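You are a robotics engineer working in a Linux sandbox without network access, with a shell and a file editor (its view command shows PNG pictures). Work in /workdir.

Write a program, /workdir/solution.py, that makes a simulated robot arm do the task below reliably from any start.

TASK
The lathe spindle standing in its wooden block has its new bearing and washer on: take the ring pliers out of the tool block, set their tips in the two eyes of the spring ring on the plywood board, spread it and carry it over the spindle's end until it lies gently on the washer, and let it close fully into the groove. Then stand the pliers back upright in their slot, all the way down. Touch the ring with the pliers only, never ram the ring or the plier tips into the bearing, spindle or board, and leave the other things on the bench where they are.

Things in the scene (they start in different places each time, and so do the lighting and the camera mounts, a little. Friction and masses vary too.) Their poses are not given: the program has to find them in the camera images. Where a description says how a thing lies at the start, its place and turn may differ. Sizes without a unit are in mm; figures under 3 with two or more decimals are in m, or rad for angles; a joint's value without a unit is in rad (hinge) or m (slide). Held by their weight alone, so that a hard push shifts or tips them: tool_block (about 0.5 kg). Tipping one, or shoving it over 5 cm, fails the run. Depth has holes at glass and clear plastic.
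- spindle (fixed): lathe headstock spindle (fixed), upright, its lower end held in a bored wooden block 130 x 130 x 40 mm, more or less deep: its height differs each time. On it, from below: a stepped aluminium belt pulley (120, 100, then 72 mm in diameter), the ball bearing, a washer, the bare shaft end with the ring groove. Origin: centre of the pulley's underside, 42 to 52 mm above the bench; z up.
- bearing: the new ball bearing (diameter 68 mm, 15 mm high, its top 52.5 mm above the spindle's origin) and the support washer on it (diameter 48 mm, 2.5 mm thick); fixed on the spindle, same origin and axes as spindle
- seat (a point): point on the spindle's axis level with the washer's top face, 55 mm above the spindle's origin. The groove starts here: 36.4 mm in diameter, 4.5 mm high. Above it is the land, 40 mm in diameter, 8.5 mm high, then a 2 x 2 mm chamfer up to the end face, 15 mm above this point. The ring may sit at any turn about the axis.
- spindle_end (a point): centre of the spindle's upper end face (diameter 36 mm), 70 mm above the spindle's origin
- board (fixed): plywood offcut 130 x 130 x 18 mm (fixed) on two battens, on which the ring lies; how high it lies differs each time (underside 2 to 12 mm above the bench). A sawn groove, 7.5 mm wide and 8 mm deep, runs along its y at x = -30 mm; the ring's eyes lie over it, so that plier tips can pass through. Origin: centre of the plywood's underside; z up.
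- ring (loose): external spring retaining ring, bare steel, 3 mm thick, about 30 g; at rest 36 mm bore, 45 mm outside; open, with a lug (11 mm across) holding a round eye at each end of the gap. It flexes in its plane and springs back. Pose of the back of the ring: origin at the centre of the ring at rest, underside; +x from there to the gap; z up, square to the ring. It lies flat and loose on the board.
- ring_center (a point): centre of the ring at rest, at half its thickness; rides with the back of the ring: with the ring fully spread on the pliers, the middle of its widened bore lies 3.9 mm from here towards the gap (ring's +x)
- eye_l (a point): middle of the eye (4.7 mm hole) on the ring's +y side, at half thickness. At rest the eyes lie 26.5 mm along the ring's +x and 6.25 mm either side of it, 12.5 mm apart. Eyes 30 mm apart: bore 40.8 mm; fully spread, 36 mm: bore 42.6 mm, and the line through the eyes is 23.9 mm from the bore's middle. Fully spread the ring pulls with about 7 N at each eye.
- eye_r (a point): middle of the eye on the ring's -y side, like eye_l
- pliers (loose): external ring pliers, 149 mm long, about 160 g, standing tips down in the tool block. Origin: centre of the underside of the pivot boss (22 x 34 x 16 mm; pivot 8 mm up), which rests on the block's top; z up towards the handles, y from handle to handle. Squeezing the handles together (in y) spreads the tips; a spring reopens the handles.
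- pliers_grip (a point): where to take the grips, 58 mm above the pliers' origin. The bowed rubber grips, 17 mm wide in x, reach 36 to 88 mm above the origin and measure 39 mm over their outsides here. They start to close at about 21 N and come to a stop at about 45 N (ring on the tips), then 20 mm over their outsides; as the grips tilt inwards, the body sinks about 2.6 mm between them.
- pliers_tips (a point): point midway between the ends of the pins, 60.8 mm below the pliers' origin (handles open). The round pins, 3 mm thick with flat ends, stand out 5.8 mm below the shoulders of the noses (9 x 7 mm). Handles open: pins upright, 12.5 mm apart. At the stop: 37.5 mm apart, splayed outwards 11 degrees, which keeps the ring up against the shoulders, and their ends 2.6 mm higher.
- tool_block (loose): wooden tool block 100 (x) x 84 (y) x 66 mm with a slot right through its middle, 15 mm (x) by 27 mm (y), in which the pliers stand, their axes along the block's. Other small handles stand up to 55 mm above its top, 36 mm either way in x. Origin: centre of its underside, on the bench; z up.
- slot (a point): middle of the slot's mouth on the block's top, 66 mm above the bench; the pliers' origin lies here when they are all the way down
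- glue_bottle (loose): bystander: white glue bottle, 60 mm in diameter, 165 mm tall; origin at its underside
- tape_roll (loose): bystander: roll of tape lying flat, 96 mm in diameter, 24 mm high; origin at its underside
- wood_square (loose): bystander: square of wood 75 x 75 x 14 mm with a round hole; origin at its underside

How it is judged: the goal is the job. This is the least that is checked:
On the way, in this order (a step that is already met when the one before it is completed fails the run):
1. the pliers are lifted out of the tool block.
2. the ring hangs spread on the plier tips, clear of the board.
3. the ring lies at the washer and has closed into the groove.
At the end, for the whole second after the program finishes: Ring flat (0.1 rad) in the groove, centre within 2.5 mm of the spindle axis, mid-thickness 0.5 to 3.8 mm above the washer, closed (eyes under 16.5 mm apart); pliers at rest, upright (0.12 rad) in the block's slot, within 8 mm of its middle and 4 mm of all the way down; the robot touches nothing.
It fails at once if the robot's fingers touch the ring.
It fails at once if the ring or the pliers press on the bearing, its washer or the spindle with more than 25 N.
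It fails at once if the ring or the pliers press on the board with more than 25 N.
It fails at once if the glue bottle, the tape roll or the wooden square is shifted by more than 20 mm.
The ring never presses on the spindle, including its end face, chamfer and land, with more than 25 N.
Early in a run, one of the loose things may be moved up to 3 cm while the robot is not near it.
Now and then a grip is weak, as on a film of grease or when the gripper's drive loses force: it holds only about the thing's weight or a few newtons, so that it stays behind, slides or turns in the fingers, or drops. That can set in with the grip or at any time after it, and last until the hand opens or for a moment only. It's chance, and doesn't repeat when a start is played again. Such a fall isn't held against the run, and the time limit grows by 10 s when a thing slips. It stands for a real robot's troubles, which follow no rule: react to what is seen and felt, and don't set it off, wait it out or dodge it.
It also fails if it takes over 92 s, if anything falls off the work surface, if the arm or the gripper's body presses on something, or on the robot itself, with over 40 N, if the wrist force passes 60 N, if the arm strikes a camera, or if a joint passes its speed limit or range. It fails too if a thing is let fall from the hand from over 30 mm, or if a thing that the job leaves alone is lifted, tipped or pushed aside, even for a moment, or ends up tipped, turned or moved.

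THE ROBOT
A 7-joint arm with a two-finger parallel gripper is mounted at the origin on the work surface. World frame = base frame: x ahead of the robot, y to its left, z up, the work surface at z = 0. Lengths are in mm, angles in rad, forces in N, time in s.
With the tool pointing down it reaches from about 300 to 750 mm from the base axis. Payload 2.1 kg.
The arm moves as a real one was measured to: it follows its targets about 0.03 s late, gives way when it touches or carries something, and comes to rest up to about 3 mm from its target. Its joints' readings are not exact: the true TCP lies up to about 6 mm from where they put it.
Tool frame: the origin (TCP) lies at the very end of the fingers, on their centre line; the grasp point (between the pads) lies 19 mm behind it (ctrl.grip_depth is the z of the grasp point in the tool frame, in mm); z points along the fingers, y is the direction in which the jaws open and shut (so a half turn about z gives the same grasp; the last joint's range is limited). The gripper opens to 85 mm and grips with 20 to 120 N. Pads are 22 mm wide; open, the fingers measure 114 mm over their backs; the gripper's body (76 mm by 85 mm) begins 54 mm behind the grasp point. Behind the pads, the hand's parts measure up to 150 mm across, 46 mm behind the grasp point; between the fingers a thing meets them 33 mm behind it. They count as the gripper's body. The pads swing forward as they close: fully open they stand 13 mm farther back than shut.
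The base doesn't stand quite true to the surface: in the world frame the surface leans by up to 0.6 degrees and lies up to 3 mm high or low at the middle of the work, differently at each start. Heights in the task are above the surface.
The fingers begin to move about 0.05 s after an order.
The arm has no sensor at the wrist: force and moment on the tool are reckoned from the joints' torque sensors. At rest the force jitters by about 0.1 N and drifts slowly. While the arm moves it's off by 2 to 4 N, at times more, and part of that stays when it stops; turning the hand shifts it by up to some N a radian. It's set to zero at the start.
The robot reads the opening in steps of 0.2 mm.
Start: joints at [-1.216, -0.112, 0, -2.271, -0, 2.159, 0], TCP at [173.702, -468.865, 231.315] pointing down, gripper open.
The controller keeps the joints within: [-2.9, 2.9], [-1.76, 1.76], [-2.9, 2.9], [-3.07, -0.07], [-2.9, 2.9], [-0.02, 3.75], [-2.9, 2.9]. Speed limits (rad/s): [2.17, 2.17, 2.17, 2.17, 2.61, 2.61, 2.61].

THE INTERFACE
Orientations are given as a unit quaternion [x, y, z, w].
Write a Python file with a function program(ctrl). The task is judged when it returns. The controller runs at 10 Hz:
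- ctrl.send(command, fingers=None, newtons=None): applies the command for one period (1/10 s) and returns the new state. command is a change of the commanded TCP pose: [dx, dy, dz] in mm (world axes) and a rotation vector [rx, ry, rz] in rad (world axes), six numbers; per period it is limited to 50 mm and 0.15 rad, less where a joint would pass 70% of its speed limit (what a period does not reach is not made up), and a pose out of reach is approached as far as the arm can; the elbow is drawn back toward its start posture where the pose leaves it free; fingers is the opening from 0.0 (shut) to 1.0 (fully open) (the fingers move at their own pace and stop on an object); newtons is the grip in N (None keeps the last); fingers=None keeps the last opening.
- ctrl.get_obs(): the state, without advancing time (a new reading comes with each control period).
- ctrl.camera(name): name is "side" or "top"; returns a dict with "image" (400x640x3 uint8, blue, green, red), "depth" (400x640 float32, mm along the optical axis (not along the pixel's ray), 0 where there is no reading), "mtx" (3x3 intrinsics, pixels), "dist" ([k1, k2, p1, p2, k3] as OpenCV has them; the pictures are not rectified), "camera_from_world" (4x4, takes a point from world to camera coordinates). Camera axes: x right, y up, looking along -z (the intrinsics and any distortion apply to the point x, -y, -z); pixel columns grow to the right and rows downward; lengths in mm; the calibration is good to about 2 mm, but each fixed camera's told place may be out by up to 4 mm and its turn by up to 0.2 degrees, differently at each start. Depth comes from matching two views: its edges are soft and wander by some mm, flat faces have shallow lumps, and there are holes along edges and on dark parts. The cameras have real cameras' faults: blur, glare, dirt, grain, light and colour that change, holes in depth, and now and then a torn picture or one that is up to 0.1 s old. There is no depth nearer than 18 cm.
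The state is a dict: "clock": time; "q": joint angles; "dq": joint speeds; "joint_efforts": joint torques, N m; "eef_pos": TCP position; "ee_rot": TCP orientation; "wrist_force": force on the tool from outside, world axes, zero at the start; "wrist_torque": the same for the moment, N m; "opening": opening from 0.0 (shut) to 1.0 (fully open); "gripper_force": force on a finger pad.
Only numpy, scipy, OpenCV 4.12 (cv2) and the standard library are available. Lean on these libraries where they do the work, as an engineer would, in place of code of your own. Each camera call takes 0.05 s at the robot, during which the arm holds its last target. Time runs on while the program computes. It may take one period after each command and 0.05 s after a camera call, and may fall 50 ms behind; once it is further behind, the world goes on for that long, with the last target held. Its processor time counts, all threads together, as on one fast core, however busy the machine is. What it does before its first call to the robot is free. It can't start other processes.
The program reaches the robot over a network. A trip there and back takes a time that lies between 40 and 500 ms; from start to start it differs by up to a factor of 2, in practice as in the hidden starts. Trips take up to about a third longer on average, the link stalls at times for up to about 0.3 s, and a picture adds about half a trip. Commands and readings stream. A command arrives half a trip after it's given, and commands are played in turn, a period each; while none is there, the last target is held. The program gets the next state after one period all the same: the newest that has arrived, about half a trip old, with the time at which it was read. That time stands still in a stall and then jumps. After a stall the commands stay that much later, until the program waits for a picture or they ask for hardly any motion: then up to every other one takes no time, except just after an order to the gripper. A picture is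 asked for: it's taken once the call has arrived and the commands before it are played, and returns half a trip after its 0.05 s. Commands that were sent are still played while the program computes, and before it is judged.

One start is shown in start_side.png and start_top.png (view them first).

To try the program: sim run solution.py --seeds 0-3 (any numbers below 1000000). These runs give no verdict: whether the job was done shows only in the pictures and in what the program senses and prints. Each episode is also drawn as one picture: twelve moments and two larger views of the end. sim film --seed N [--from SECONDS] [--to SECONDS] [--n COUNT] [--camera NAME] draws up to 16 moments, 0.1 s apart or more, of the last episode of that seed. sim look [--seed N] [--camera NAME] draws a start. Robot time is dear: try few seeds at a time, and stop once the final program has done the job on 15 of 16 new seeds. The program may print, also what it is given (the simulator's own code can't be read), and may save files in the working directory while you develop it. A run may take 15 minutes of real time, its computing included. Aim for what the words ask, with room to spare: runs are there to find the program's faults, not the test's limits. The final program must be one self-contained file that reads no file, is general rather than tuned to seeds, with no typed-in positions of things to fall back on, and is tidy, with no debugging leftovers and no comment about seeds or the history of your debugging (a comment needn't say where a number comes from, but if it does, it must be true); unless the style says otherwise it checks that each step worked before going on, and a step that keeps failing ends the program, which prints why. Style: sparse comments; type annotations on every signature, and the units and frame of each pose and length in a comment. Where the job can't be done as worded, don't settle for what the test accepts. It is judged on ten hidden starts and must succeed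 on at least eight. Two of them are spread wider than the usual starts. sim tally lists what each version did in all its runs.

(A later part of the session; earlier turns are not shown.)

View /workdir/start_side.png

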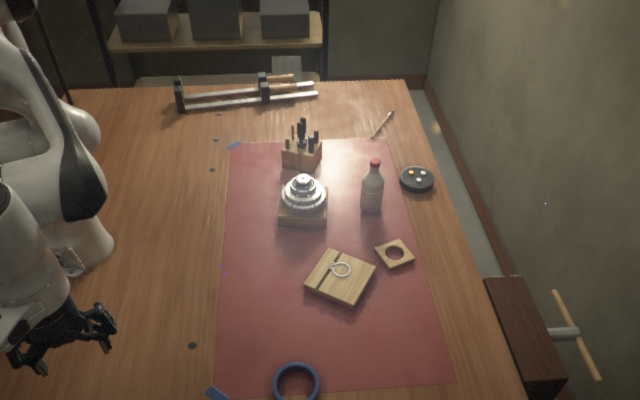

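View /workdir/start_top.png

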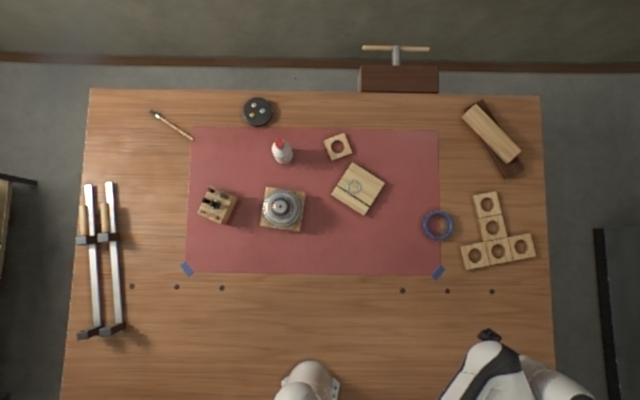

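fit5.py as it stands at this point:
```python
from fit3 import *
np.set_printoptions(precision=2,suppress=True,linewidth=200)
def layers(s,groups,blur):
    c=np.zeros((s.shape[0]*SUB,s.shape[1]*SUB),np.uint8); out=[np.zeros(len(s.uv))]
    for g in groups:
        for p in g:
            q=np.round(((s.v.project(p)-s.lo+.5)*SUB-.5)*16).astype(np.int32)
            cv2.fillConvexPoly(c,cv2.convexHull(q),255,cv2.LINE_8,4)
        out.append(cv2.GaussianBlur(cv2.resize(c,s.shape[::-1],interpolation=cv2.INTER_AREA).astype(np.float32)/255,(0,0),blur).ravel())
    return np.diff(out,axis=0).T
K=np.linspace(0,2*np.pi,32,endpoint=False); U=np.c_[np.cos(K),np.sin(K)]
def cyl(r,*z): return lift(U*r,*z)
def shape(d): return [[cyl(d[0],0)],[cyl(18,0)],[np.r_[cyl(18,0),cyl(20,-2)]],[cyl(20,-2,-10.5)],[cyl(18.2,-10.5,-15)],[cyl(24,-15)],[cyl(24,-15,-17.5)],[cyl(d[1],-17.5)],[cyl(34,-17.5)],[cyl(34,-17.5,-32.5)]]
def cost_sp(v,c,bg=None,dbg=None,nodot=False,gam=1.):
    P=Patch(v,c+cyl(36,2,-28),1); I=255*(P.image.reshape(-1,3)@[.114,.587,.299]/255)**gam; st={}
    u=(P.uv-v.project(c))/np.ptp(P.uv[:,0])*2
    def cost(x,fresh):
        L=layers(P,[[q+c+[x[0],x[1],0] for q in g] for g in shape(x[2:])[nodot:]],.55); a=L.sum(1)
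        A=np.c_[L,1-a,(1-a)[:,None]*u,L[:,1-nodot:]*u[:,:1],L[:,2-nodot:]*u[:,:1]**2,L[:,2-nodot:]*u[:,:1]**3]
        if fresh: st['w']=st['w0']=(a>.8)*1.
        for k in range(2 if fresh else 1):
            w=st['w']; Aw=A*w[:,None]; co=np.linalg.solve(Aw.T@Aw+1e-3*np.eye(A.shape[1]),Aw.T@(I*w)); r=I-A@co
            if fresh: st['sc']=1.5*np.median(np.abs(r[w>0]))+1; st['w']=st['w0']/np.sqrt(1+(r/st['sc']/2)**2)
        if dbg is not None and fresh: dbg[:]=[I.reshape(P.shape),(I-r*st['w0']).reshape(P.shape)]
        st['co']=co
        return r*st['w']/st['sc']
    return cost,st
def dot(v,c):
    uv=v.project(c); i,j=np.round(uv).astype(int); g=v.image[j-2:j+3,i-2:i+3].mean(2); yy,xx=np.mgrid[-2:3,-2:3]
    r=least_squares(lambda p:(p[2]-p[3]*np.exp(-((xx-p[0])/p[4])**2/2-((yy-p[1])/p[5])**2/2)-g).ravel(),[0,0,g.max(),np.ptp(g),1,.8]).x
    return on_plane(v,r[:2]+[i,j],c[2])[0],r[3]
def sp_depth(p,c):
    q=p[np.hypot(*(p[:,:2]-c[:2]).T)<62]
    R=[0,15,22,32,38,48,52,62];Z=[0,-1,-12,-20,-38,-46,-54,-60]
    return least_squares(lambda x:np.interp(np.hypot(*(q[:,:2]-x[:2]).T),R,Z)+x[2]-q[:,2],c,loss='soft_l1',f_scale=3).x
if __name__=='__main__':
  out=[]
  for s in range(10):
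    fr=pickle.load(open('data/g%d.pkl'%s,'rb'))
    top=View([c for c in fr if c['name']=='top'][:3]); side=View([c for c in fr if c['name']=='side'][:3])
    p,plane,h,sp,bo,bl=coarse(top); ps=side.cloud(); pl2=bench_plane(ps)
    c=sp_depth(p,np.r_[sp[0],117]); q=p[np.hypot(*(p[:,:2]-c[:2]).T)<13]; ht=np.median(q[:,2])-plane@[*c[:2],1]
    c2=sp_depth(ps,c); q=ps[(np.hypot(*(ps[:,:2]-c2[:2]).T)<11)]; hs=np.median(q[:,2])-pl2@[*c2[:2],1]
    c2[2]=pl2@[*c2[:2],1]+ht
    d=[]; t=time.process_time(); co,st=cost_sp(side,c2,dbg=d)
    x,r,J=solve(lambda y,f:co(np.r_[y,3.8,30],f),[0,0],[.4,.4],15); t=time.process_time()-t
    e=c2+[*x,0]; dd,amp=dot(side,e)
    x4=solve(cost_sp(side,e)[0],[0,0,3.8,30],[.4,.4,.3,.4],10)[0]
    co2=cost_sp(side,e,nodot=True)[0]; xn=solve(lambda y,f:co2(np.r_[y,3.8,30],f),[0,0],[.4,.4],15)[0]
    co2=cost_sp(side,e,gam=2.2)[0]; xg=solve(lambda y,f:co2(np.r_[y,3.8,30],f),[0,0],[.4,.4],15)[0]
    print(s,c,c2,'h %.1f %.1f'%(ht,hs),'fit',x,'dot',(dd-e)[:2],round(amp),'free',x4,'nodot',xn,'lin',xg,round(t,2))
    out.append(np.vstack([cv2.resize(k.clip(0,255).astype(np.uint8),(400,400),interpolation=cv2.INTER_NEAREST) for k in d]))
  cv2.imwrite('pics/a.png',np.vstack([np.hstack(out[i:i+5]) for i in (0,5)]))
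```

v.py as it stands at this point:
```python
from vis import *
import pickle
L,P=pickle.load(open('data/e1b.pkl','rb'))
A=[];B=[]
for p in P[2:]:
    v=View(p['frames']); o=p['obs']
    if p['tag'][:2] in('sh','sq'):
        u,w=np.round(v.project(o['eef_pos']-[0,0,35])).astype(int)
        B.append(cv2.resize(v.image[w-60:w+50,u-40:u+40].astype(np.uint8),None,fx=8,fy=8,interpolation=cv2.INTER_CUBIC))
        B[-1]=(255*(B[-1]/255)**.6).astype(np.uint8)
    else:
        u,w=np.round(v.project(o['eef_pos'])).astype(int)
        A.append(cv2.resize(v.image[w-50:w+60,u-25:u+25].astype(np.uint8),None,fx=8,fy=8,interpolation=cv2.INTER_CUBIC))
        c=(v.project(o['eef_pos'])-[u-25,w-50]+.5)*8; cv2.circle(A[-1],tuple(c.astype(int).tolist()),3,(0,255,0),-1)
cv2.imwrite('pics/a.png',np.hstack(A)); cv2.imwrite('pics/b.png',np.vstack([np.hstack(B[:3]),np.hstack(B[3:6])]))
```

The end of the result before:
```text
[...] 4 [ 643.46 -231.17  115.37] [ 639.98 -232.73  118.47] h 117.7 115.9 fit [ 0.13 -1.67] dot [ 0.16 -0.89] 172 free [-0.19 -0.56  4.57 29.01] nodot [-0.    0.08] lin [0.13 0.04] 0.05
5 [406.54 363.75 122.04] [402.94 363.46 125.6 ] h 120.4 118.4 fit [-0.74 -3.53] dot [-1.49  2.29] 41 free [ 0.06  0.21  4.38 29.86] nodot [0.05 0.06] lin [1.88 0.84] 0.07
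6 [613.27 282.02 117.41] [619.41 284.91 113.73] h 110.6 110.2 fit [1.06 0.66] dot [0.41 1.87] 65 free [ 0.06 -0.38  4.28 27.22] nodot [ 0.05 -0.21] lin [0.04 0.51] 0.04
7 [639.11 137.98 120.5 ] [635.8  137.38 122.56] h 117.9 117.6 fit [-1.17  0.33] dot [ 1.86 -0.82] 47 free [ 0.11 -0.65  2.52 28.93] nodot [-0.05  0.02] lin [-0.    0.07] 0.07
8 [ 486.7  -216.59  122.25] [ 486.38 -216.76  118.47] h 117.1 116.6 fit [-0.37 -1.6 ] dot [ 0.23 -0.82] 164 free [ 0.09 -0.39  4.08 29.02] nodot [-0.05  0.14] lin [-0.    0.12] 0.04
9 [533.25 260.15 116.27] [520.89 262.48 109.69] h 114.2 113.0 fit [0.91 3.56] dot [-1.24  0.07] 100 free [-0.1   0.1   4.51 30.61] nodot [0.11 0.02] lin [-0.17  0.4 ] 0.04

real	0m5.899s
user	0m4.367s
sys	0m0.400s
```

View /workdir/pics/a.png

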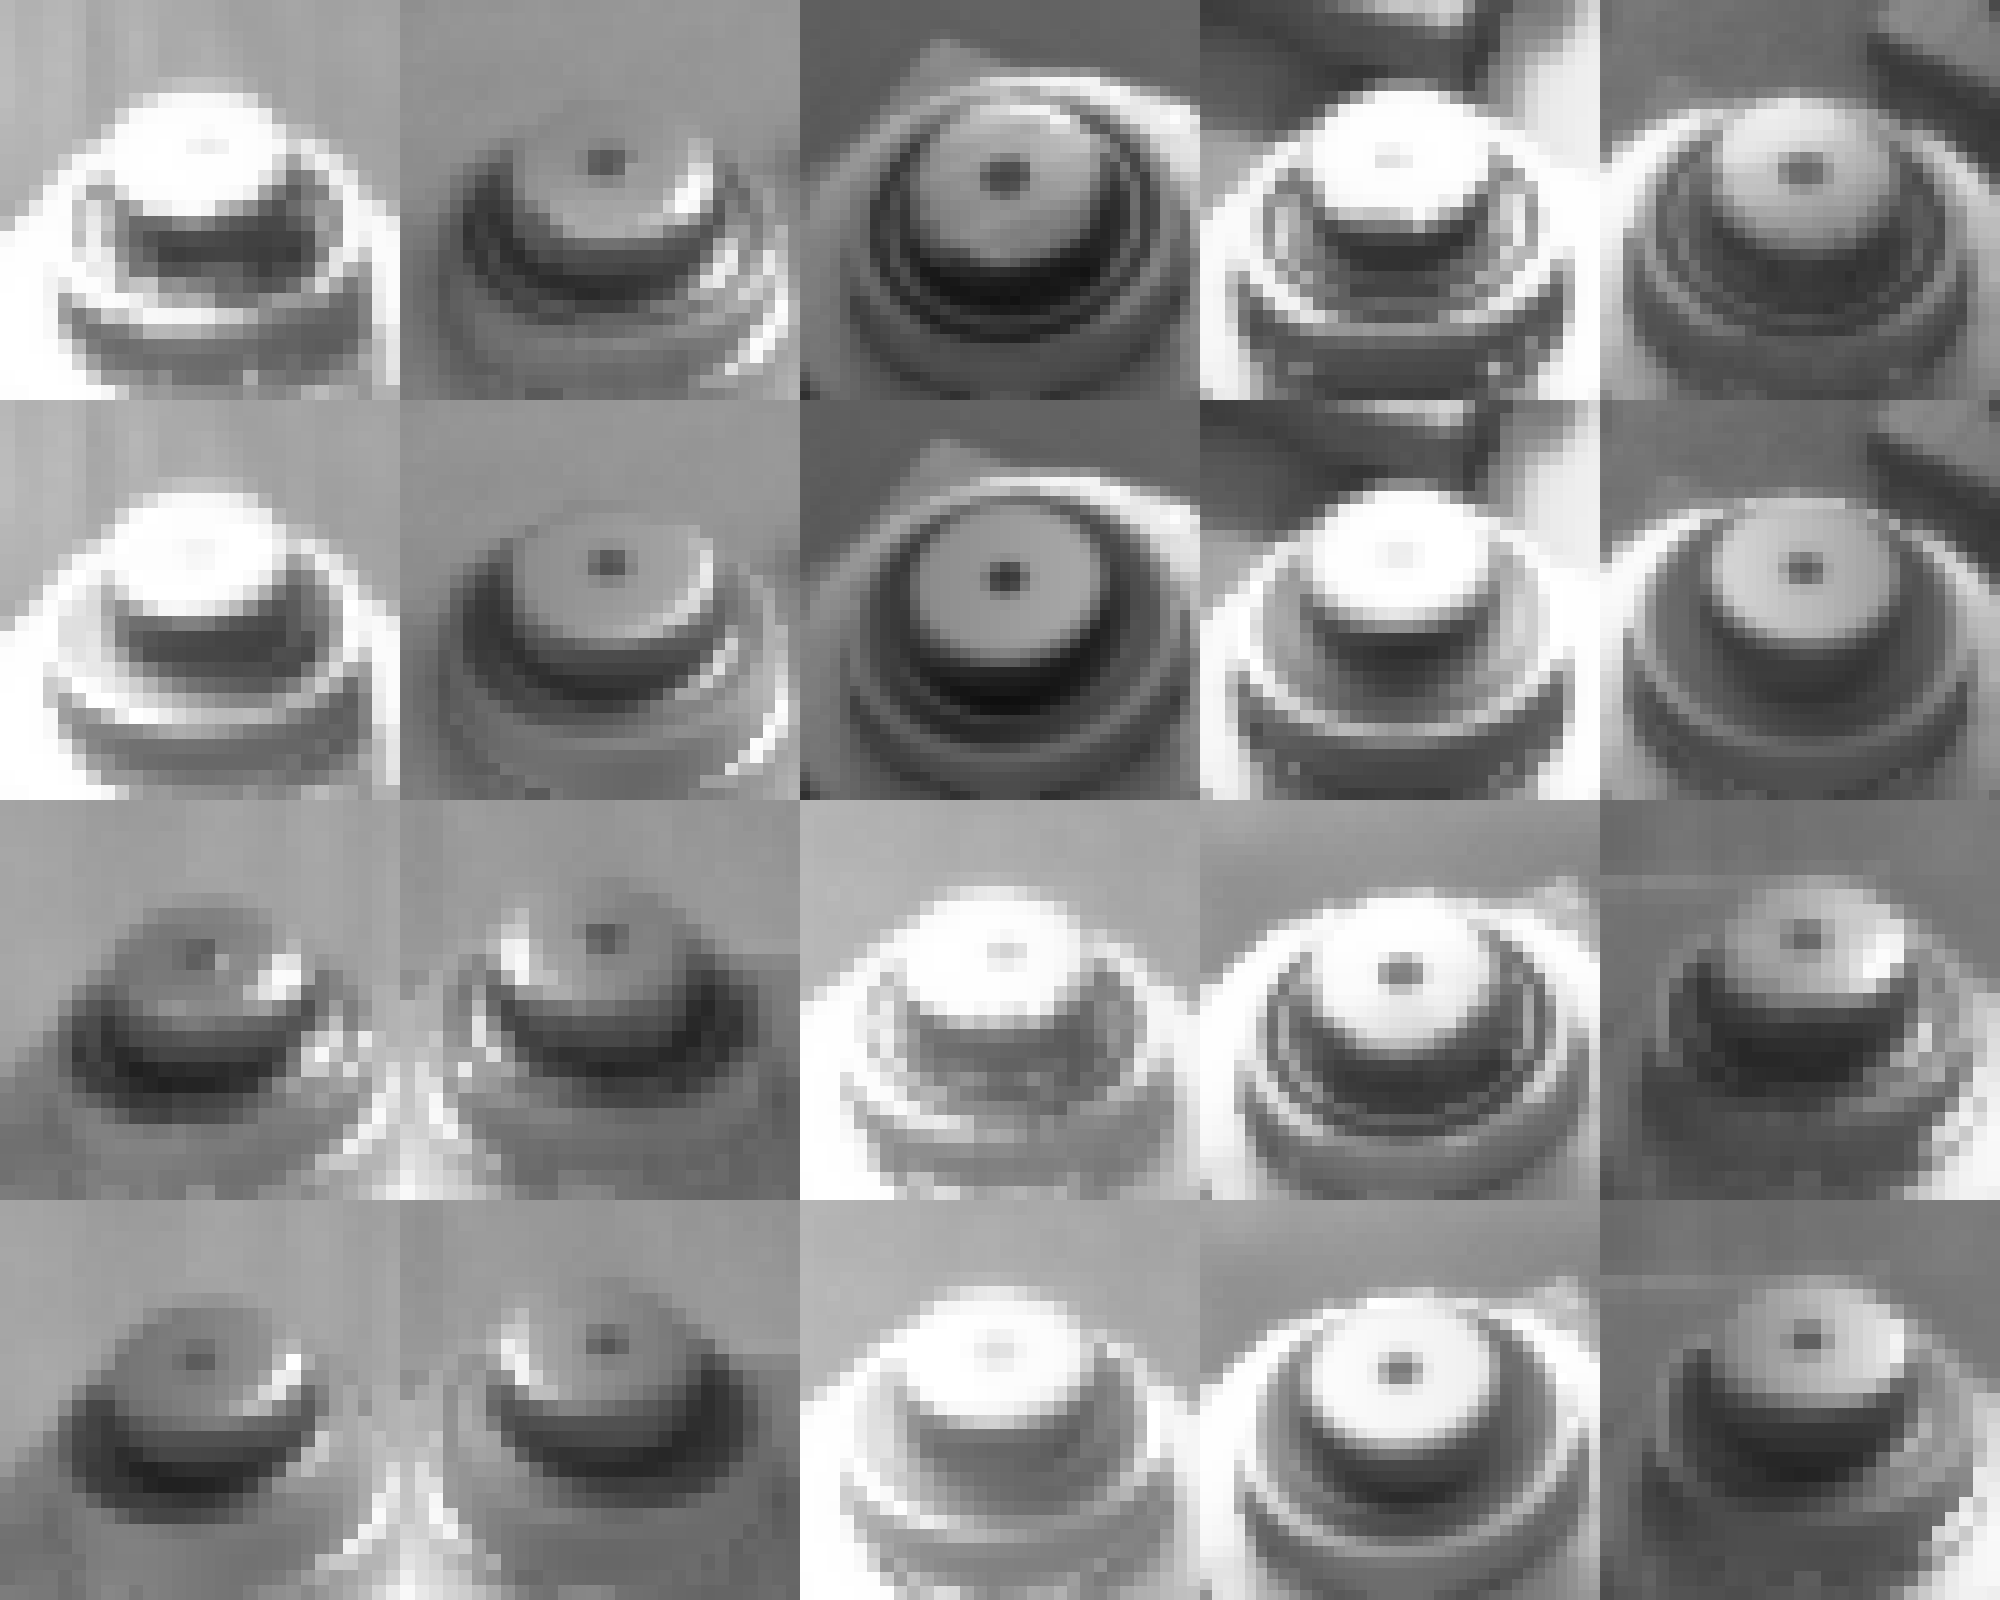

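```bash
cd /workdir; cat > p1.py <<'E'
"""Fit a retaining ring on a lathe spindle with ring pliers.

Lengths are in mm, angles in rad, forces in N. A pose is a 4x4 matrix. Three frames are used:
  robot: the world as the joint readings give it;
  seen:  the world as the side camera gives it, some mm from the robot frame;
  hand:  origin at the TCP, x along the tool's x, z from the fingers up to the wrist.
"""
from __future__ import annotations

from typing import Any, Callable, Sequence

import cv2
import numpy as np
from scipy.optimize import least_squares
from scipy.spatial.transform import Rotation
from scipy.special import ndtr

Array = np.ndarray
Vector = Sequence[float] | Array
Solids = list[Array]  # convex bodies, each given by its corners

UP = np.array([0.0, 0.0, 1.0])
LUMA = np.array([0.114, 0.587, 0.299])

# Pliers frame, mm.
TIPS = np.array([0.0, 0.0, -60.8])
GRIP = np.array([0.0, 0.0, 58.0])
PIVOT = np.array([0.0, 0.0, 8.0])
# Heights, mm.
BLOCK_HEIGHT = 66.0
RING_THICKNESS = 3.0
PIN_LENGTH = 5.8
SEAT_DEPTH = 15.0  # washer below the spindle's end
# From the line through the eyes to the middle of the bore, mm.
BORE_AT_REST = 26.5
BORE_SPREAD = 23.9


class Failure(Exception):
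    """A step did not work."""


# ---------------------------------------------------------------- geometry

def pose(position: Vector = (0, 0, 0), rotvec: Vector = (0, 0, 0)) -> Array:
    matrix = np.eye(4)
    matrix[:3, :3] = cv2.Rodrigues(np.array(rotvec, float))[0]
    matrix[:3, 3] = position
    return matrix


def apply(frame: Array, points: Vector) -> Array:
    return np.asarray(points, float) @ frame[:3, :3].T + frame[:3, 3]


def turn_about(point: Array, rotvec: Vector) -> Array:
    return pose(point, rotvec) @ pose(-point)


def rotvec_of(frame: Array) -> Array:
    return Rotation.from_matrix(frame[:3, :3]).as_rotvec()


def yaw_of(frame: Array) -> float:
    return float(np.arctan2(frame[1, 0], frame[0, 0]))


def wrap(angle: float, period: float) -> float:
    return (angle + period / 2) % period - period / 2


def circle(radius: float, count: int = 24, start: float = 0.0, stop: float = 2 * np.pi) -> Array:
    angles = np.linspace(start, stop, count + 1)
    return radius * np.c_[np.cos(angles), np.sin(angles)]


def prism(outline: Array, *heights: float) -> Array:
    return np.concatenate([np.c_[outline, np.full(len(outline), z)] for z in heights])


def cuboid(low: Vector, high: Vector, bevel: float = 0.0) -> Array:
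    signs = np.array([[x, y, z] for x in (-1, 1) for y in (-1, 1) for z in (-1, 1)])
    middle, half = np.add(high, low) / 2, np.subtract(high, low) / 2
    return np.concatenate([middle + signs * (half - bevel * (1 - axis)) for axis in np.eye(3)])


def band(inner: float, outer: float, count: int, start: float = 0.0, stop: float = 2 * np.pi) -> Solids:
    a, b = circle(inner, count, start, stop), circle(outer, count, start, stop)
    return [np.r_[a[i:i + 2], b[i:i + 2]] for i in range(count)]


def placed(frame: Array, groups: list[Solids]) -> list[Solids]:
    return [[apply(frame, solid) for solid in group] for group in groups]


# ---------------------------------------------------------------- shapes

def jaw_turn(opening: float) -> float:
    """Turn of each half of the pliers, for a gripper opening in mm."""
    return float(np.clip((37.8 - opening) * 0.0096, 0.0, 0.19))


def jaw_point(point: Vector, turn: float) -> Array:
    """Where a point of the +y jaw goes, in the pliers frame."""
    return apply(turn_about(PIVOT, [turn, 0, 0]), point)


def pliers_shape(turn: float) -> list[Solids]:
    """Boss and noses, in the pliers frame."""
    nose = [cuboid([-5, 2.6, -22], [5, 11.2, 1], 1.1), cuboid([-4.5, 2.75, -55], [4.5, 9.75, -10], 1.1),
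            prism(circle(1.5, 8) + [0, 6.25], -55, -60.8)]
    nose = [jaw_point(solid, turn) for solid in nose]
    rivet = prism(circle(7.5, 12) + [0, 8], -14, 14)[:, [2, 0, 1]]
    return [[cuboid([-11, -17, 0], [11, 17, 16], 2.3), rivet], nose + [solid * [1, -1, 1] for solid in nose]]


def ring_outline() -> tuple[Solids, Solids]:
    """Band and lugs of the ring at rest, in the ring frame (x, y)."""
    lug = [quad + [BORE_AT_REST, 6.25] for quad in band(2.35, 5.5, 8)]
    lug.append(np.array([[18.0, 5.7], [19.3, 10.1], [23.7, 9.1], [22.3, 4.9]]))
    return band(18, 22.5, 20, 0.4, 2 * np.pi - 0.4), lug + [quad * [1, -1] for quad in lug]


def spindle_shape() -> list[Solids]:
    """Faces from the top down, with the origin at the middle of the spindle's end."""
    def part(radius: float, *heights: float) -> Array:
        return prism(circle(radius, 32), *heights)
    return [[part(4.3, 0)], [part(18, 0)], [np.r_[part(18, 0), part(20, -2)]], [part(20, -2, -10.5)],
            [part(18.2, -10.5, -15)], [part(24, -15)], [part(24, -15, -17.5)], [part(29.5, -17.5)],
            [part(34, -17.5)], [part(34, -17.5, -32.5)]]


# ---------------------------------------------------------------- pictures

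class View:
    """The median of some pictures from one camera, with its calibration."""

    def __init__(self, frames: list[dict[str, Any]]) -> None:
        self.frames = frames
        self.mtx = np.asarray(frames[0]["mtx"], float)
        self.dist = np.asarray(frames[0]["dist"], float)
        self.from_world = np.diag([1.0, -1, -1, 1]) @ frames[0]["camera_from_world"]
        self.eye = np.linalg.inv(self.from_world)[:3, 3]
        self.image = np.sort([frame["image"] for frame in frames], axis=0)[len(frames) // 2]

    def project(self, points: Array) -> Array:
        local = apply(self.from_world, points)
        xy = local[..., :2] / local[..., 2:]
        r2 = (xy ** 2).sum(-1, keepdims=True)
        return xy * (1 + self.dist[0] * r2 + self.dist[1] * r2 ** 2) * np.diag(self.mtx)[:2] + self.mtx[:2, 2]

    def rays(self, pixels: Array) -> Array:
        xy = cv2.undistortPoints(np.asarray(pixels, float).reshape(-1, 1, 2), self.mtx, self.dist)[:, 0]
        return np.c_[xy, np.ones(len(xy))] @ self.from_world[:3, :3]

    def on_plane(self, pixels: Array, plane: Array) -> Array:
        """Where pixels meet the x-y plane of a pose, in that pose's frame."""
        eye, rays = apply(np.linalg.inv(plane), self.eye), self.rays(pixels) @ plane[:3, :3]
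        return eye - rays * (eye[2] / rays[:, 2:])

    def across(self, point: Array) -> Array:
        """Unit vectors to the right of, above and along the line of sight to a point."""
        along = (point - self.eye) / np.linalg.norm(point - self.eye)
        right = np.cross(along, UP) / np.hypot(*along[:2])
        return np.array([right, np.cross(right, along), along])

    def cloud(self) -> Array:
        depth = np.array([frame["depth"] for frame in self.frames])
        count = (depth > 0).sum(0)
        v, u = np.nonzero(2 * count > len(depth))
        points = self.eye + self.rays(np.c_[u, v]) * (depth.sum(0)[v, u] / count[v, u])[:, None]
        reach = np.hypot(points[:, 0], points[:, 1])
        return points[(reach > 230) & (reach < 860) & (points[:, 0] > 150)]

    def rectified(self, plane: Array, xs: Array, ys: Array) -> Array:
        grid = np.stack(np.meshgrid(xs, ys, [0.0], indexing="ij"), -1)[:, :, 0]
        where = self.project(apply(plane, grid)).astype(np.float32)
        return cv2.remap(self.image.astype(np.float32), where, None, cv2.INTER_CUBIC, borderMode=cv2.BORDER_REPLICATE)


class Patch:
    """The part of a view around some points, in which shapes can be drawn."""
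    FINE = 8

    def __init__(self, view: View, points: Array, margin: int) -> None:
        self.view = view
        pixels, size = view.project(points), np.array(view.image.shape[1::-1])
        self.low = np.clip(np.floor(pixels.min(0)) - margin, 0, size - 8).astype(int)
        self.high = np.clip(np.ceil(pixels.max(0)) + margin, self.low + 8, size).astype(int)
        self.shape = tuple(self.high - self.low)[::-1]
        self.pixels = np.indices(self.shape)[::-1].reshape(2, -1).T + self.low

    def cut(self, view: View) -> Array:
        return view.image[self.low[1]:self.high[1], self.low[0]:self.high[0]].astype(float)

    def cover(self, groups: list[Solids], blur: float = 0.55) -> Array:
        """The share of each pixel (rows) that each group (columns, nearest first) takes."""
        canvas = np.zeros(np.multiply(self.shape, self.FINE), np.uint8)
        totals = [np.zeros(len(self.pixels))]
        for group in groups:
            fine = (self.view.project(np.concatenate(group)) - self.low + 0.5) * self.FINE - 0.5
            for corners in np.split(np.round(fine * 16).astype(np.int32), np.cumsum([len(s) for s in group[:-1]], dtype=int)):
                cv2.fillConvexPoly(canvas, cv2.convexHull(corners), 255, cv2.LINE_8, 4)
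            small = cv2.resize(canvas, self.shape[::-1], interpolation=cv2.INTER_AREA) / 255.0
            totals.append(cv2.GaussianBlur(small, (0, 0), blur).ravel())
        return np.diff(totals, axis=0).T


def unexplained(basis: Array, values: Array, weight: Array) -> Array:
    """What is left of the values after a weighted linear fit."""
    weighted = basis.T * weight ** 2
    return values - basis @ np.linalg.solve(weighted @ basis + 1e-3 * np.eye(len(weighted)), weighted @ values)


def robust_weight(basis: Array, values: Array, weight: Array) -> Array:
    """Pixel weights that scale the misfit to about 1 and play down outliers."""
    result = weight
    for _ in range(2):
        misfit = unexplained(basis, values, result) * weight
        scale = 1.5 * np.median(np.abs(misfit[weight > 0])) + 1.0
        result = weight / np.sqrt(1 + (misfit / scale / 2) ** 2)
    return result / scale


def refine(misfit_near: Callable[[Array], Callable[[Array], Array]], start: Vector, step: Vector) -> Array:
    """Reweighted least squares: misfit_near(x) gives the misfit with its weights fixed at x."""
    x, step = np.array(start, float), np.array(step, float)
    for _ in range(4):
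        misfit, origin = misfit_near(x), x

        def scaled(u: Array) -> Array:
            return misfit(origin + u * step)

        def slope(u: Array) -> Array:
            return np.stack([scaled(u + d) - scaled(u - d) for d in np.eye(len(u))], 1) / 2

        change = least_squares(scaled, np.zeros(len(x)), slope, max_nfev=4, ftol=3e-3).x
        x = origin + change * step
        if np.abs(change).max() < 0.25:
            break
    return x


# ---------------------------------------------------------------- the bench, from depth

class Bench:
    """Heights above the work surface, from one camera's depth and in that camera's world."""
    CELL = 4.0
    CORNER = np.array([140.0, -880.0])
    CELLS = (190, 440)

    def __init__(self, view: View) -> None:
        self.points = view.cloud()
        low = self.points[np.abs(self.points[:, 2]) < 20][::5]
        terms, keep = np.c_[low[:, :2], np.ones(len(low))], np.ones(len(low), bool)
        for tolerance in (8, 5, 4):
            self.plane = np.linalg.lstsq(terms[keep], low[keep, 2], rcond=None)[0]
            keep = np.abs(terms @ self.plane - low[:, 2]) < tolerance
        self.heights = self.points[:, 2] - self.points[:, :2] @ self.plane[:2] - self.plane[2]
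        grid = np.full(self.CELLS, -99, np.float32)
        np.maximum.at(grid, tuple(((self.points[:, :2] - self.CORNER) // self.CELL).astype(int).T), self.heights)
        self.grid = np.where(grid < -90, cv2.dilate(grid, np.ones((3, 3))), grid)

    def frame(self, xy: Vector, height: float, yaw: float = 0.0) -> Array:
        """A pose square to the surface."""
        lean = [self.plane[1], -self.plane[0], 0]
        return pose([xy[0], xy[1], self.plane @ [xy[0], xy[1], 1] + height], lean) @ pose(rotvec=yaw * UP)

    def near(self, xy: Vector, radius: float) -> tuple[Array, Array]:
        keep = np.hypot(*(self.points[:, :2] - xy[:2]).T) < radius
        return self.points[keep, :2], self.heights[keep]

    def share(self, low: float, high: float, inner: float, outer: float) -> Array:
        """For each cell, the share of a ring around it whose height is between low and high."""
        n = int(outer / self.CELL) + 1
        radius = np.hypot(*np.mgrid[-n:n + 1, -n:n + 1]) * self.CELL
        kernel = ((radius >= inner) & (radius <= outer)).astype(np.float32)
        return cv2.filter2D(((self.grid > low) & (self.grid < high)).astype(np.float32), -1, kernel / kernel.sum())

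    def best(self, score: Array, name: str) -> Array:
        _, peak, _, cell = cv2.minMaxLoc(cv2.GaussianBlur(score, (0, 0), 1.5))
        if peak < 0.3:
            raise Failure(f"the {name} was not found")
        return self.CORNER + (np.array(cell[::-1]) + 0.5) * self.CELL

    def fit_box(self, xy: Vector, half: Vector, height: float, yaws: Vector) -> Array:
        """x, y, yaw and height of a box's top."""
        points, heights = self.near(xy, np.hypot(*half) + 12)
        points, heights = points[heights < height + 12], heights[heights < height + 12]

        def misfit(x: Array) -> Array:
            local = (points - x[:2]) @ pose(rotvec=x[2] * UP)[:2, :2]
            return x[3] * ndtr((half - np.abs(local)) / 3).prod(1) - heights

        start = min((np.r_[xy[:2], yaw, height] for yaw in yaws), key=lambda x: np.abs(misfit(x)).sum())
        return least_squares(misfit, start, loss="soft_l1", f_scale=3, x_scale=[1, 1, 0.02, 1], ftol=1e-4).x

    def fit_spindle(self, xy: Vector) -> Array:
        """x, y and height of the spindle's end."""
        points, heights = self.near(xy, 62)
        radii, drops = [0, 15, 22, 32, 38, 48, 52, 62], [0, 1, 12, 20, 38, 46, 54, 60]
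        x = least_squares(lambda x: x[2] - np.interp(np.hypot(*(points - x[:2]).T), radii, drops) - heights,
                          np.r_[xy[:2], 117], loss="soft_l1", f_scale=3, ftol=1e-4).x
        return np.r_[x[:2], np.median(self.near(x, 13)[1])]

    def find_spindle(self) -> Array:
        return self.fit_spindle(self.best(self.share(98, 135, 0, 20) * self.share(48, 100, 38, 56), "spindle"))

    def find_board(self) -> Array:
        xy = self.best(self.share(15, 36, 0, 64) * (1 - 0.5 * self.share(15, 36, 85, 100)), "board")
        return self.fit_box(xy, (65, 65), 25, np.arange(-0.8, 0.8, 0.1))

    def find_block(self) -> Array:
        score = self.share(58, 75, 22, 42) * (1 - self.share(56, 999, 68, 85)) * (1 - self.share(-9, 50, 0, 40))
        score *= np.minimum(self.share(110, 175, 0, 22) / 0.15, 1)
        return self.fit_box(self.best(score, "tool block"), (50, 42), BLOCK_HEIGHT, np.arange(-1.55, 1.6, 0.1))


# ---------------------------------------------------------------- fine poses, from colour

def locate_board(view: View, rough: Array) -> Array:
    """Pose of the board's top, set by its groove, from one that is right up to quarter turns."""
    xs, ys = np.arange(-44, -15.9, 0.5), np.arange(-56, 57, 2.0)

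    def darkness(frame: Array) -> Array:
        grey = view.rectified(frame, xs, ys).sum(2)
        return np.median(grey, 0) - grey

    frame = max((rough @ pose(rotvec=k * np.pi / 2 * UP) for k in range(4)),
                key=lambda f: np.median(darkness(f), 1).max())
    trace = xs[cv2.GaussianBlur(darkness(frame), (0, 0), sigmaX=0.5, sigmaY=3).argmax(0)]
    x, slope = least_squares(lambda c: c[0] + c[1] * ys - trace, [np.median(trace), 0], loss="cauchy",
                             f_scale=0.6, x_scale=[1, 0.02]).x
    return frame @ pose([x + 30, 0, 0], -slope * UP)


def spot_ring(view: View, board: Array) -> tuple[Array, float]:
    """Rough middle of the ring in the board frame, and how plainly it shows."""
    xs = np.arange(-60, 60.1, 1.0)
    marks = view.rectified(board @ pose(1.5 * UP), xs, xs)
    marks -= np.median(marks, 1, keepdims=True)  # grain and groove run along y
    marks = (marks - cv2.GaussianBlur(marks, (0, 0), 10)).reshape(-1, 3)
    strength = np.sqrt((marks @ np.linalg.inv(np.cov(marks.T) + np.eye(3)) * marks).sum(1)).clip(0, 4)
    radius = np.hypot(*np.mgrid[-30:31, -30:31])
    kernel, inside = np.exp(-((radius - 20.3) / 2.5) ** 2), (radius > 10) & (radius < 30)
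    kernel = (kernel - kernel[inside].mean()) * inside
    score = cv2.filter2D(strength.reshape(len(xs), -1), -1, kernel / kernel[kernel > 0].sum(), borderType=cv2.BORDER_CONSTANT)
    _, peak, _, cell = cv2.minMaxLoc(score[12:-12, 12:-12])
    return xs[12:][list(cell[::-1])], peak


def locate_ring(view: View, board: Array) -> Array:
    """Pose on the board midway between the eyes, with x towards the middle of the ring."""
    middle, plainness = spot_ring(view, board)
    if plainness < 0.6:
        raise Failure("the ring was not found on the board")
    patch = Patch(view, apply(board, prism(circle(40) + middle, 0)), 0)
    local = view.on_plane(patch.pixels, board)[:, :2]
    use = (np.abs(local).max(1) < 61) & (np.abs(local - middle).max(1) < 38)
    colour, local = patch.cut(view).reshape(-1, 3)[use], local[use]
    channels = [(colour @ LUMA, 0.55), (colour[:, 2] - colour[:, 0], 1.0)]  # colour is more blurred than brightness
    stripes = np.exp(-0.5 * ((local[:, :1] - np.arange(local[:, 0].min(), local[:, 0].max() + 2, 2)) / 1.5) ** 2)
    s = (local - middle) / 30
    wood = np.c_[stripes / stripes.sum(1, keepdims=True), s[:, 1], s[:, 1] ** 2, s[:, 0] * s[:, 1]]
    body, lugs = ring_outline()
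    shape = [[prism(q, RING_THICKNESS) for q in body], [prism(q, RING_THICKNESS) for q in lugs],
             [prism(q, 0, RING_THICKNESS) for q in body + lugs]]

    def bases(x: Array) -> list[Array]:
        sharp = patch.cover(placed(board @ pose([x[0], x[1], 0], (np.pi + x[2]) * UP), shape))
        soft = cv2.GaussianBlur(sharp.reshape(*patch.shape, -1), (0, 0), 0.85).reshape(sharp.shape)
        return [np.c_[c, c[:, :1] * s, wood * (1 - c.sum(1, keepdims=True))] for c in (sharp[use], soft[use])]

    def misfit_near(x0: Array) -> Callable[[Array], Array]:
        weights = [robust_weight(b, c[0], 1 / np.sqrt(1 + 8 * b[:, :3].sum(1))) for b, c in zip(bases(x0), channels)]
        return lambda x: np.concatenate([unexplained(b, c[0], w) * w for b, c, w in zip(bases(x), channels, weights)])

    x = refine(misfit_near, [*middle, 0], [0.4, 0.4, 0.02])
    return board @ pose([x[0], x[1], 0], x[2] * UP) @ pose([-BORE_AT_REST, 0, 0])


def locate_spindle(view: View, rough: Array) -> Array:
    """Pose of the spindle's end, at the height of a rough one."""
    shape = spindle_shape()
    patch = Patch(view, apply(rough, prism(circle(36), 2, -28)), 1)
    grey = patch.cut(view).reshape(-1, 3) @ LUMA
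    u = 2 * (patch.pixels - view.project(rough[:3, 3])) / patch.shape[1]

    def basis(x: Array) -> Array:
        faces = patch.cover(placed(rough @ pose([x[0], x[1], 0]), shape))
        rest = 1 - faces.sum(1, keepdims=True)
        return np.c_[rest, rest * u, faces, faces[:, 1:] * u[:, :1], faces[:, 2:] * u[:, :1] ** 2, faces[:, 2:] * u[:, :1] ** 3]

    def misfit_near(x0: Array) -> Callable[[Array], Array]:
        start = basis(x0)
        weight = robust_weight(start, grey, 1.0 * (start[:, 0] < 0.2))
        return lambda x: unexplained(basis(x), grey, weight) * weight

    return rough @ pose([*refine(misfit_near, [0, 0], [0.4, 0.4]), 0])


def light(patch: Patch, view: View) -> Array:
    """Brightness with the camera's gamma undone, in which its blur is linear."""
    return 255 * (patch.cut(view) / 255) ** 2.2 @ LUMA


def spot_dark(view: View, empty: View, guesses: list[list[Solids]], top: Array, reach: int) -> tuple[int, Array, float]:
    """Which guess best matches what has darkened below a point, its shift in pixels and its score."""
    patch = Patch(view, np.concatenate([s for guess in guesses for group in guess for s in group]), reach + 4)
    dark = np.log((light(patch, empty) + 4) / (light(patch, view) + 4)).clip(-0.5, 2).astype(np.float32)
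    below = (patch.pixels[:, 1] > view.project(top)[1]).reshape(patch.shape)
    results = []
    for index, guess in enumerate(guesses):
        cover = patch.cover(guess).sum(1).reshape(patch.shape).astype(np.float32)
        mask = (cv2.dilate(cover, np.ones((7, 7))) > 0.5) & below
        inner = np.s_[reach:-reach, reach:-reach]
        score = cv2.matchTemplate(dark, cover[inner], cv2.TM_CCOEFF_NORMED, mask=mask[inner].astype(np.float32))
        _, peak, _, where = cv2.minMaxLoc(np.nan_to_num(score, posinf=0, neginf=0))
        results.append((index, np.array(where, float) - reach, peak))
    return max(results, key=lambda result: result[2])


def fit_dark(view: View, empty: View, shape: Callable[[Array], list[Solids]], start: Array, step: Vector,
             spread: Vector, wanted: Callable[[Array], Array]) -> Array:
    """Parameters (prior: zero, give or take spread) of a dark shape that hides part of the empty view."""
    patch = Patch(view, np.concatenate([s for group in shape(start) for s in group]), 7)
    now, before, inside = light(patch, view), light(patch, empty), wanted(patch.pixels)
    rows = (patch.pixels[:, 1:] - patch.pixels[:, 1].mean()) / 20

    def misfit_near(x0: Array) -> Callable[[Array], Array]:
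        covered = patch.cover(shape(x0)).sum(1)
        free = ((covered < 0.02) & inside).reshape(patch.shape)
        gain = cv2.GaussianBlur(free * now, (0, 0), 1.7) / (cv2.GaussianBlur(free * before, (0, 0), 1.7) + 1e-9)
        behind = (gain * before).ravel()

        def problem(x: Array) -> tuple[Array, Array]:
            cover = patch.cover(shape(x))
            return np.c_[cover, cover[:, -1:] * rows], now.ravel() - behind * (1 - cover.sum(1))

        weight = robust_weight(*problem(x0), ((covered > 0.005) & inside) / np.sqrt(1 + 2 * covered ** 2))
        return lambda x: np.r_[unexplained(*problem(x), weight) * weight, 2 * x / spread]

    return refine(misfit_near, start, step)


def locate_pliers(view: View, empty: View, guess: Array, turn: float) -> Array:
    """Pose of the held pliers, whose distance from the camera is taken from the guess."""
    shape, tips = pliers_shape(turn), apply(guess, TIPS)
    axes = view.across(tips)[:2]
    pitches = np.arange(-3, 4) * 0.1
    swung = [guess @ turn_about(GRIP, [0, pitch, 0]) for pitch in pitches]
    index, shift, score = spot_dark(view, empty, [placed(f, shape) for f in swung], apply(guess, [0, 0, 0]), 9)
    note("spot", index, shift, score)
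    if score < 0.6:
        raise Failure("the pliers are not in the hand")
    scale = np.linalg.norm(tips - view.eye) / view.mtx[0, 0]
    start = np.r_[axes @ (apply(swung[index], TIPS) - tips) + shift * [scale, -scale], 0, pitches[index], 0]

    def frame(x: Array) -> Array:
        return pose(x[:2] @ axes) @ guess @ turn_about(TIPS, x[2:])

    top = view.project(apply(frame(start), [0, 0, 6]))[1]
    return frame(fit_dark(view, empty, lambda x: placed(frame(x), shape), start, [0.4, 0.4, 0.015, 0.01, 0.03],
                          [50, 50, 0.06, 0.2, 0.04], lambda pixels: pixels[:, 1] > top))


def locate_fingers(view: View, empty: View, hand: Array) -> Array:
    """Shift from the robot frame to the seen frame across the line of sight, from the shut fingertips."""
    shape, axes = [[cuboid([-11, -7, 0], [11, 7, 40], 1)]], view.across(hand[:3, 3])[:2]
    _, shift, score = spot_dark(view, empty, [placed(hand, shape)], apply(hand, [0, 0, 14]), 7)
    note("spot fingers", shift, score)
    if score < 0.6:
        raise Failure("the fingers are not seen")
    scale = np.linalg.norm(hand[:3, 3] - view.eye) / view.mtx[0, 0]
    start = shift * [scale, -scale]
    top = view.project(apply(hand, [0, 0, 10]) + start @ axes)[1]
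    return fit_dark(view, empty, lambda x: placed(pose(x @ axes) @ hand, shape), start, [0.4, 0.4], [50, 50],
                    lambda pixels: pixels[:, 1] > top) @ axes

E
cat > p2.py <<'E'

# ---------------------------------------------------------------- the arm

class Arm:
    """Motion of the hand, in the robot frame."""
    STROKE = 85.0

    def __init__(self, ctrl: Any) -> None:
        self.ctrl = ctrl
        self.state = ctrl.get_obs()
        self.target = self.hand

    @property
    def hand(self) -> Array:
        turn = Rotation.from_quat(self.state["ee_rot"]) * Rotation.from_rotvec([np.pi, 0, 0])
        return pose(self.state["eef_pos"], turn.as_rotvec())

    @property
    def opening(self) -> float:
        return self.state["opening"] * self.STROKE

    @property
    def force(self) -> Array:
        return np.asarray(self.state["wrist_force"], float)

    def step(self, target: Array | None = None, opening: float | None = None, newtons: float | None = None) -> None:
        target = self.target if target is None else target
        command = np.r_[target[:3, 3] - self.target[:3, 3], rotvec_of(target @ np.linalg.inv(self.target))]
        self.state = self.ctrl.send(command, None if opening is None else opening / self.STROKE, newtons)
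        self.target = target

    def wait(self, periods: int) -> None:
        for _ in range(periods):
            self.step()

    def glide(self, goal: Array, speed: float = 380.0) -> None:
        """Move the target along a straight line, at no more than speed mm/s."""
        start = self.target
        shift, turn = goal[:3, 3] - start[:3, 3], rotvec_of(goal @ np.linalg.inv(start))
        length = np.linalg.norm(shift)
        count = int(np.ceil(10 * max(1.5 * length / speed, 1.5 * np.linalg.norm(turn) / 1.2, np.sqrt(length / 250), 0.1)))
        for t in np.arange(1, count + 1) / count:
            share = t * t * (3 - 2 * t)
            target = pose(rotvec=share * turn) @ start
            target[:3, 3] = start[:3, 3] + share * shift
            self.step(target)

    def look(self, name: str = "side", count: int = 3) -> View:
        frames = [self.ctrl.camera(name) for _ in range(count)]
        self.state = self.ctrl.get_obs()
        return View(frames)

    def steer(self, goal: Array, sink: float = 0.0, hold_height: bool = True) -> Array:
        error = goal[:3, 3] - self.hand[:3, 3]
        shift = np.clip(0.3 * error, -3, 3)
        if not hold_height:
            shift[2] = -sink
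        self.step(pose(shift) @ self.target)
        return error
E
cat > dev.py <<'E'

# ---- dev harness
import pickle, time, zlib
LOG=[]; PICS=[]; NOTES=[]; REC=None
np.set_printoptions(precision=2,suppress=True,linewidth=220)
def note(*a):
    t=REC.last['clock'] if REC else 0
    NOTES.append((t,len(LOG),len(PICS),a)); print('%.1f'%t,*[round(float(x),3) if isinstance(x,(float,np.floating)) else x for x in a])
class Rec:
    def __init__(s,c): s.c=c; s.grip_depth=c.grip_depth; s.last=c.get_obs(); s.sum=np.zeros(6)
    def get_obs(s): s.last=s.c.get_obs(); return s.last
    def send(s,cmd,fingers=None,newtons=None):
        s.last=s.c.send(cmd,fingers,newtons); s.sum=s.sum+cmd; LOG.append(dict(s.last,cmd=s.sum,fingers=fingers,newtons=newtons)); return s.last
    def camera(s,n):
        f=s.c.camera(n); PICS.append(dict(f,name=n,obs=s.c.get_obs(),step=len(LOG))); return f
_program=program
def program(ctrl):
    global REC
    REC=Rec(ctrl)
    try: _program(REC)
    except Exception as e:
        if type(e).__name__!='Over': raise
    finally:
        key=int(abs(PICS[0]['camera_from_world'][0,3])*1000)
        P=[dict(p,image=cv2.imencode('.png',p['image'],[cv2.IMWRITE_PNG_COMPRESSION,1])[1],depth=(p['depth']*20).clip(0,65535).astype(np.uint16) if i<8 or p['name']=='top' else None) for i,p in enumerate(PICS[:110])]
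        pickle.dump((LOG,P,NOTES),open('data/r%d.pkl'%key,'wb')); print('KEY',key)
E
cat > run.sh <<'E'
#!/bin/bash
# run.sh seeds files...
s=$1; shift; cat "$@" dev.py > exp.py
sim run exp.py --seeds $s > log.txt; cat log.txt | tee -a all_logs.txt
awk '/^seed [0-9]+:/{s=$2; sub(":","",s)} /KEY/{print "mv data/r"$2".pkl data/s"s".pkl"}' log.txt | sh
E
chmod +x run.sh
cat > off.py <<'E'
import pickle,time,sys,os
os.environ['OMP_NUM_THREADS']=os.environ['OPENBLAS_NUM_THREADS']='1'
exec(open('p1.py').read()); exec(open('p2.py').read())
np.set_printoptions(precision=2,suppress=True,linewidth=220)
QUIET=False
def note(*a):
    if not QUIET: print('   ',*a)
def load(s):
    L,P,N=pickle.load(open('data/s%s.pkl'%s,'rb'))
    for p in P:
        p['image']=cv2.imdecode(p['image'],1)
        if p['depth'] is not None: p['depth']=p['depth'].astype(np.float32)/20
    G=[]
    for p in P:
        if G and G[-1][0]['step']==p['step'] and G[-1][0]['name']==p['name']: G[-1].append(p)
        else: G.append([p])
    return L,G,N
def hand_of(o): return pose(o['eef_pos'],(Rotation.from_quat(o['ee_rot'])*Rotation.from_rotvec([np.pi,0,0])).as_rotvec())
def show(L,N,t0,t1):
    p0=L[0]['eef_pos']; k=0
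    for i,l in enumerate(L):
        if t0<=l['clock']<=t1:
            for n in N:
                if n[1]==i: print('##',*n[3])
            print('%.2f'%l['clock'],l['eef_pos'],l['eef_pos']-l['cmd'][:3]-p0,l['wrist_force'],'%.1f %.1f'%(l['opening']*85,l['gripper_force']))
E
cat > t.py <<'E'
from off import *
for s in range(10):
    fr=pickle.load(open('data/g%d.pkl'%s,'rb')); t=time.process_time()
    top=View([c for c in fr if c['name']=='top'][:3]); side=View([c for c in fr if c['name']=='side'][:3])
    a,b=Bench(top),Bench(side); sp,bo,bl=a.find_spindle(),a.find_board(),a.find_block()
    bo2=b.fit_box(bo,(65,65),bo[3],[bo[2]]); bl2=b.fit_box(bl,(50,42),66,[bl[2]]); t1=time.process_time()
    board=locate_board(side,b.frame(bo2,bo2[3],bo[2])); r=locate_ring(side,board); t2=time.process_time()
    S=locate_spindle(side,b.frame(b.fit_spindle(sp),sp[2])); l=np.linalg.inv(board)@r
    print(s,bl,bl2,'ring',l[:2,3],'%.3f'%yaw_of(l),S[:3,3],np.array([t1-t,t2-t1,time.process_time()-t2]))
L,PP=pickle.load(open('data/e1b.pkl','rb')); bg=View(PP[0]['frames'])
print(locate_fingers(View(PP[2]['frames']),bg,hand_of(PP[2]['obs'])))
for p in PP[6:]:
    H=hand_of(p['obs']); t=time.process_time(); T=locate_pliers(View(p['frames']),bg,H@pose([0,0,-39]),jaw_turn(p['obs']['opening']*85)); G=np.linalg.inv(H)@T
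    print(p['tag'],apply(G,TIPS),rotvec_of(G)*100,time.process_time()-t)
E
python3 t.py
```

```text
0 [ 523.81 -235.28   -0.49   67.98] [ 519.65 -233.24   -0.5    68.91] ring [-30.53 -11.97] -0.000 [541.07 348.83 115.3 ] [0.28 0.04 0.05]
1 [ 631.47 -176.89    0.04   68.66] [ 637.15 -183.47    0.05   68.48] ring [-31.05 -17.74] 0.048 [614.32  -8.01 116.68] [0.24 0.09 0.07]
2 [576.95 212.89  -0.32  67.81] [581.37 218.19  -0.31  68.43] ring [-29.64  -4.68] 0.002 [ 463.25 -350.66  114.62] [0.23 0.06 0.11]
3 [ 547.12 -219.63    0.01   67.33] [ 547.67 -216.54    0.03   67.51] ring [-30.23   9.12] 0.031 [493.32  56.29 114.24] [0.22 0.09 0.07]
4 [652.46 172.61  -0.    67.78] [649.96 170.07  -0.04  68.89] ring [-28.98 -19.48] 0.009 [ 640.19 -234.59  118.53] [0.23 0.07 0.12]
5 [576.97 -73.09  -0.29  66.36] [575.76 -72.21  -0.25  68.81] ring [-28.83   8.2 ] 0.003 [403.94 360.75 125.61] [0.23 0.08 0.09]
6 [493.63  98.53   0.34  67.45] [499.38 103.55   0.34  68.74] ring [-28.94  -3.31] -0.048 [619.07 285.62 113.82] [0.22 0.11 0.03]
7 [ 566.19 -127.37   -0.23   67.83] [ 562.41 -123.23   -0.21   67.62] ring [-30.05   6.24] -0.054 [634.89 137.32 122.59] [0.2  0.09 0.03]
8 [638.95 105.61  -0.27  67.79] [636.84 103.71  -0.25  67.72] ring [-29.46   3.05] -0.010 [ 486.2  -218.77  118.53] [0.21 0.06 0.11]
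9 [ 655.57 -299.36   -0.43   68.08] [ 646.73 -293.41   -0.42   68.89] ring [-30.53   9.59] 0.017 [522.42 265.62 109.63] [0.24 0.06 0.09]
    spot fingers [ 0. -1.] 0.9689885377883911
[-0.47  1.18  1.1 ]
    spot 4 [2. 0.] 0.8519353866577148
lifted [  -2.96   -2.53 -100.48] [-4.04  1.01  3.56] 0.09856348699999984
    spot 3 [2. 1.] 0.9483184814453125
show0.0 [   1.74   -2.35 -102.49] [-5.22  0.16  3.04] 0.10208470900000055
    spot 4 [4. 5.] 0.9587644338607788
show0.8 [  -0.15   -2.17 -100.79] [-4.11  1.6   0.61] 0.10988054099999989
    spot 3 [-1. -1.] 0.9042893648147583
show1.6 [ -0.28  -2.38 -99.01] [-4.69  0.74  4.52] 0.09233660500000074
    spot 3 [-1.  0.] 0.9076856970787048
sq24 [  0.33  -2.48 -99.59] [-4.74  0.54  5.29] 0.08585490300000043
    spot 3 [-1.  1.] 0.9035179615020752
sq30 [   1.28   -2.31 -100.54] [-4.46 -0.24  3.84] 0.07893073099999981
    spot 3 [-1.  1.] 0.9005693197250366
sq36 [   1.66   -2.58 -100.85] [-5.23  0.1   3.4 ] 0.098661098
```

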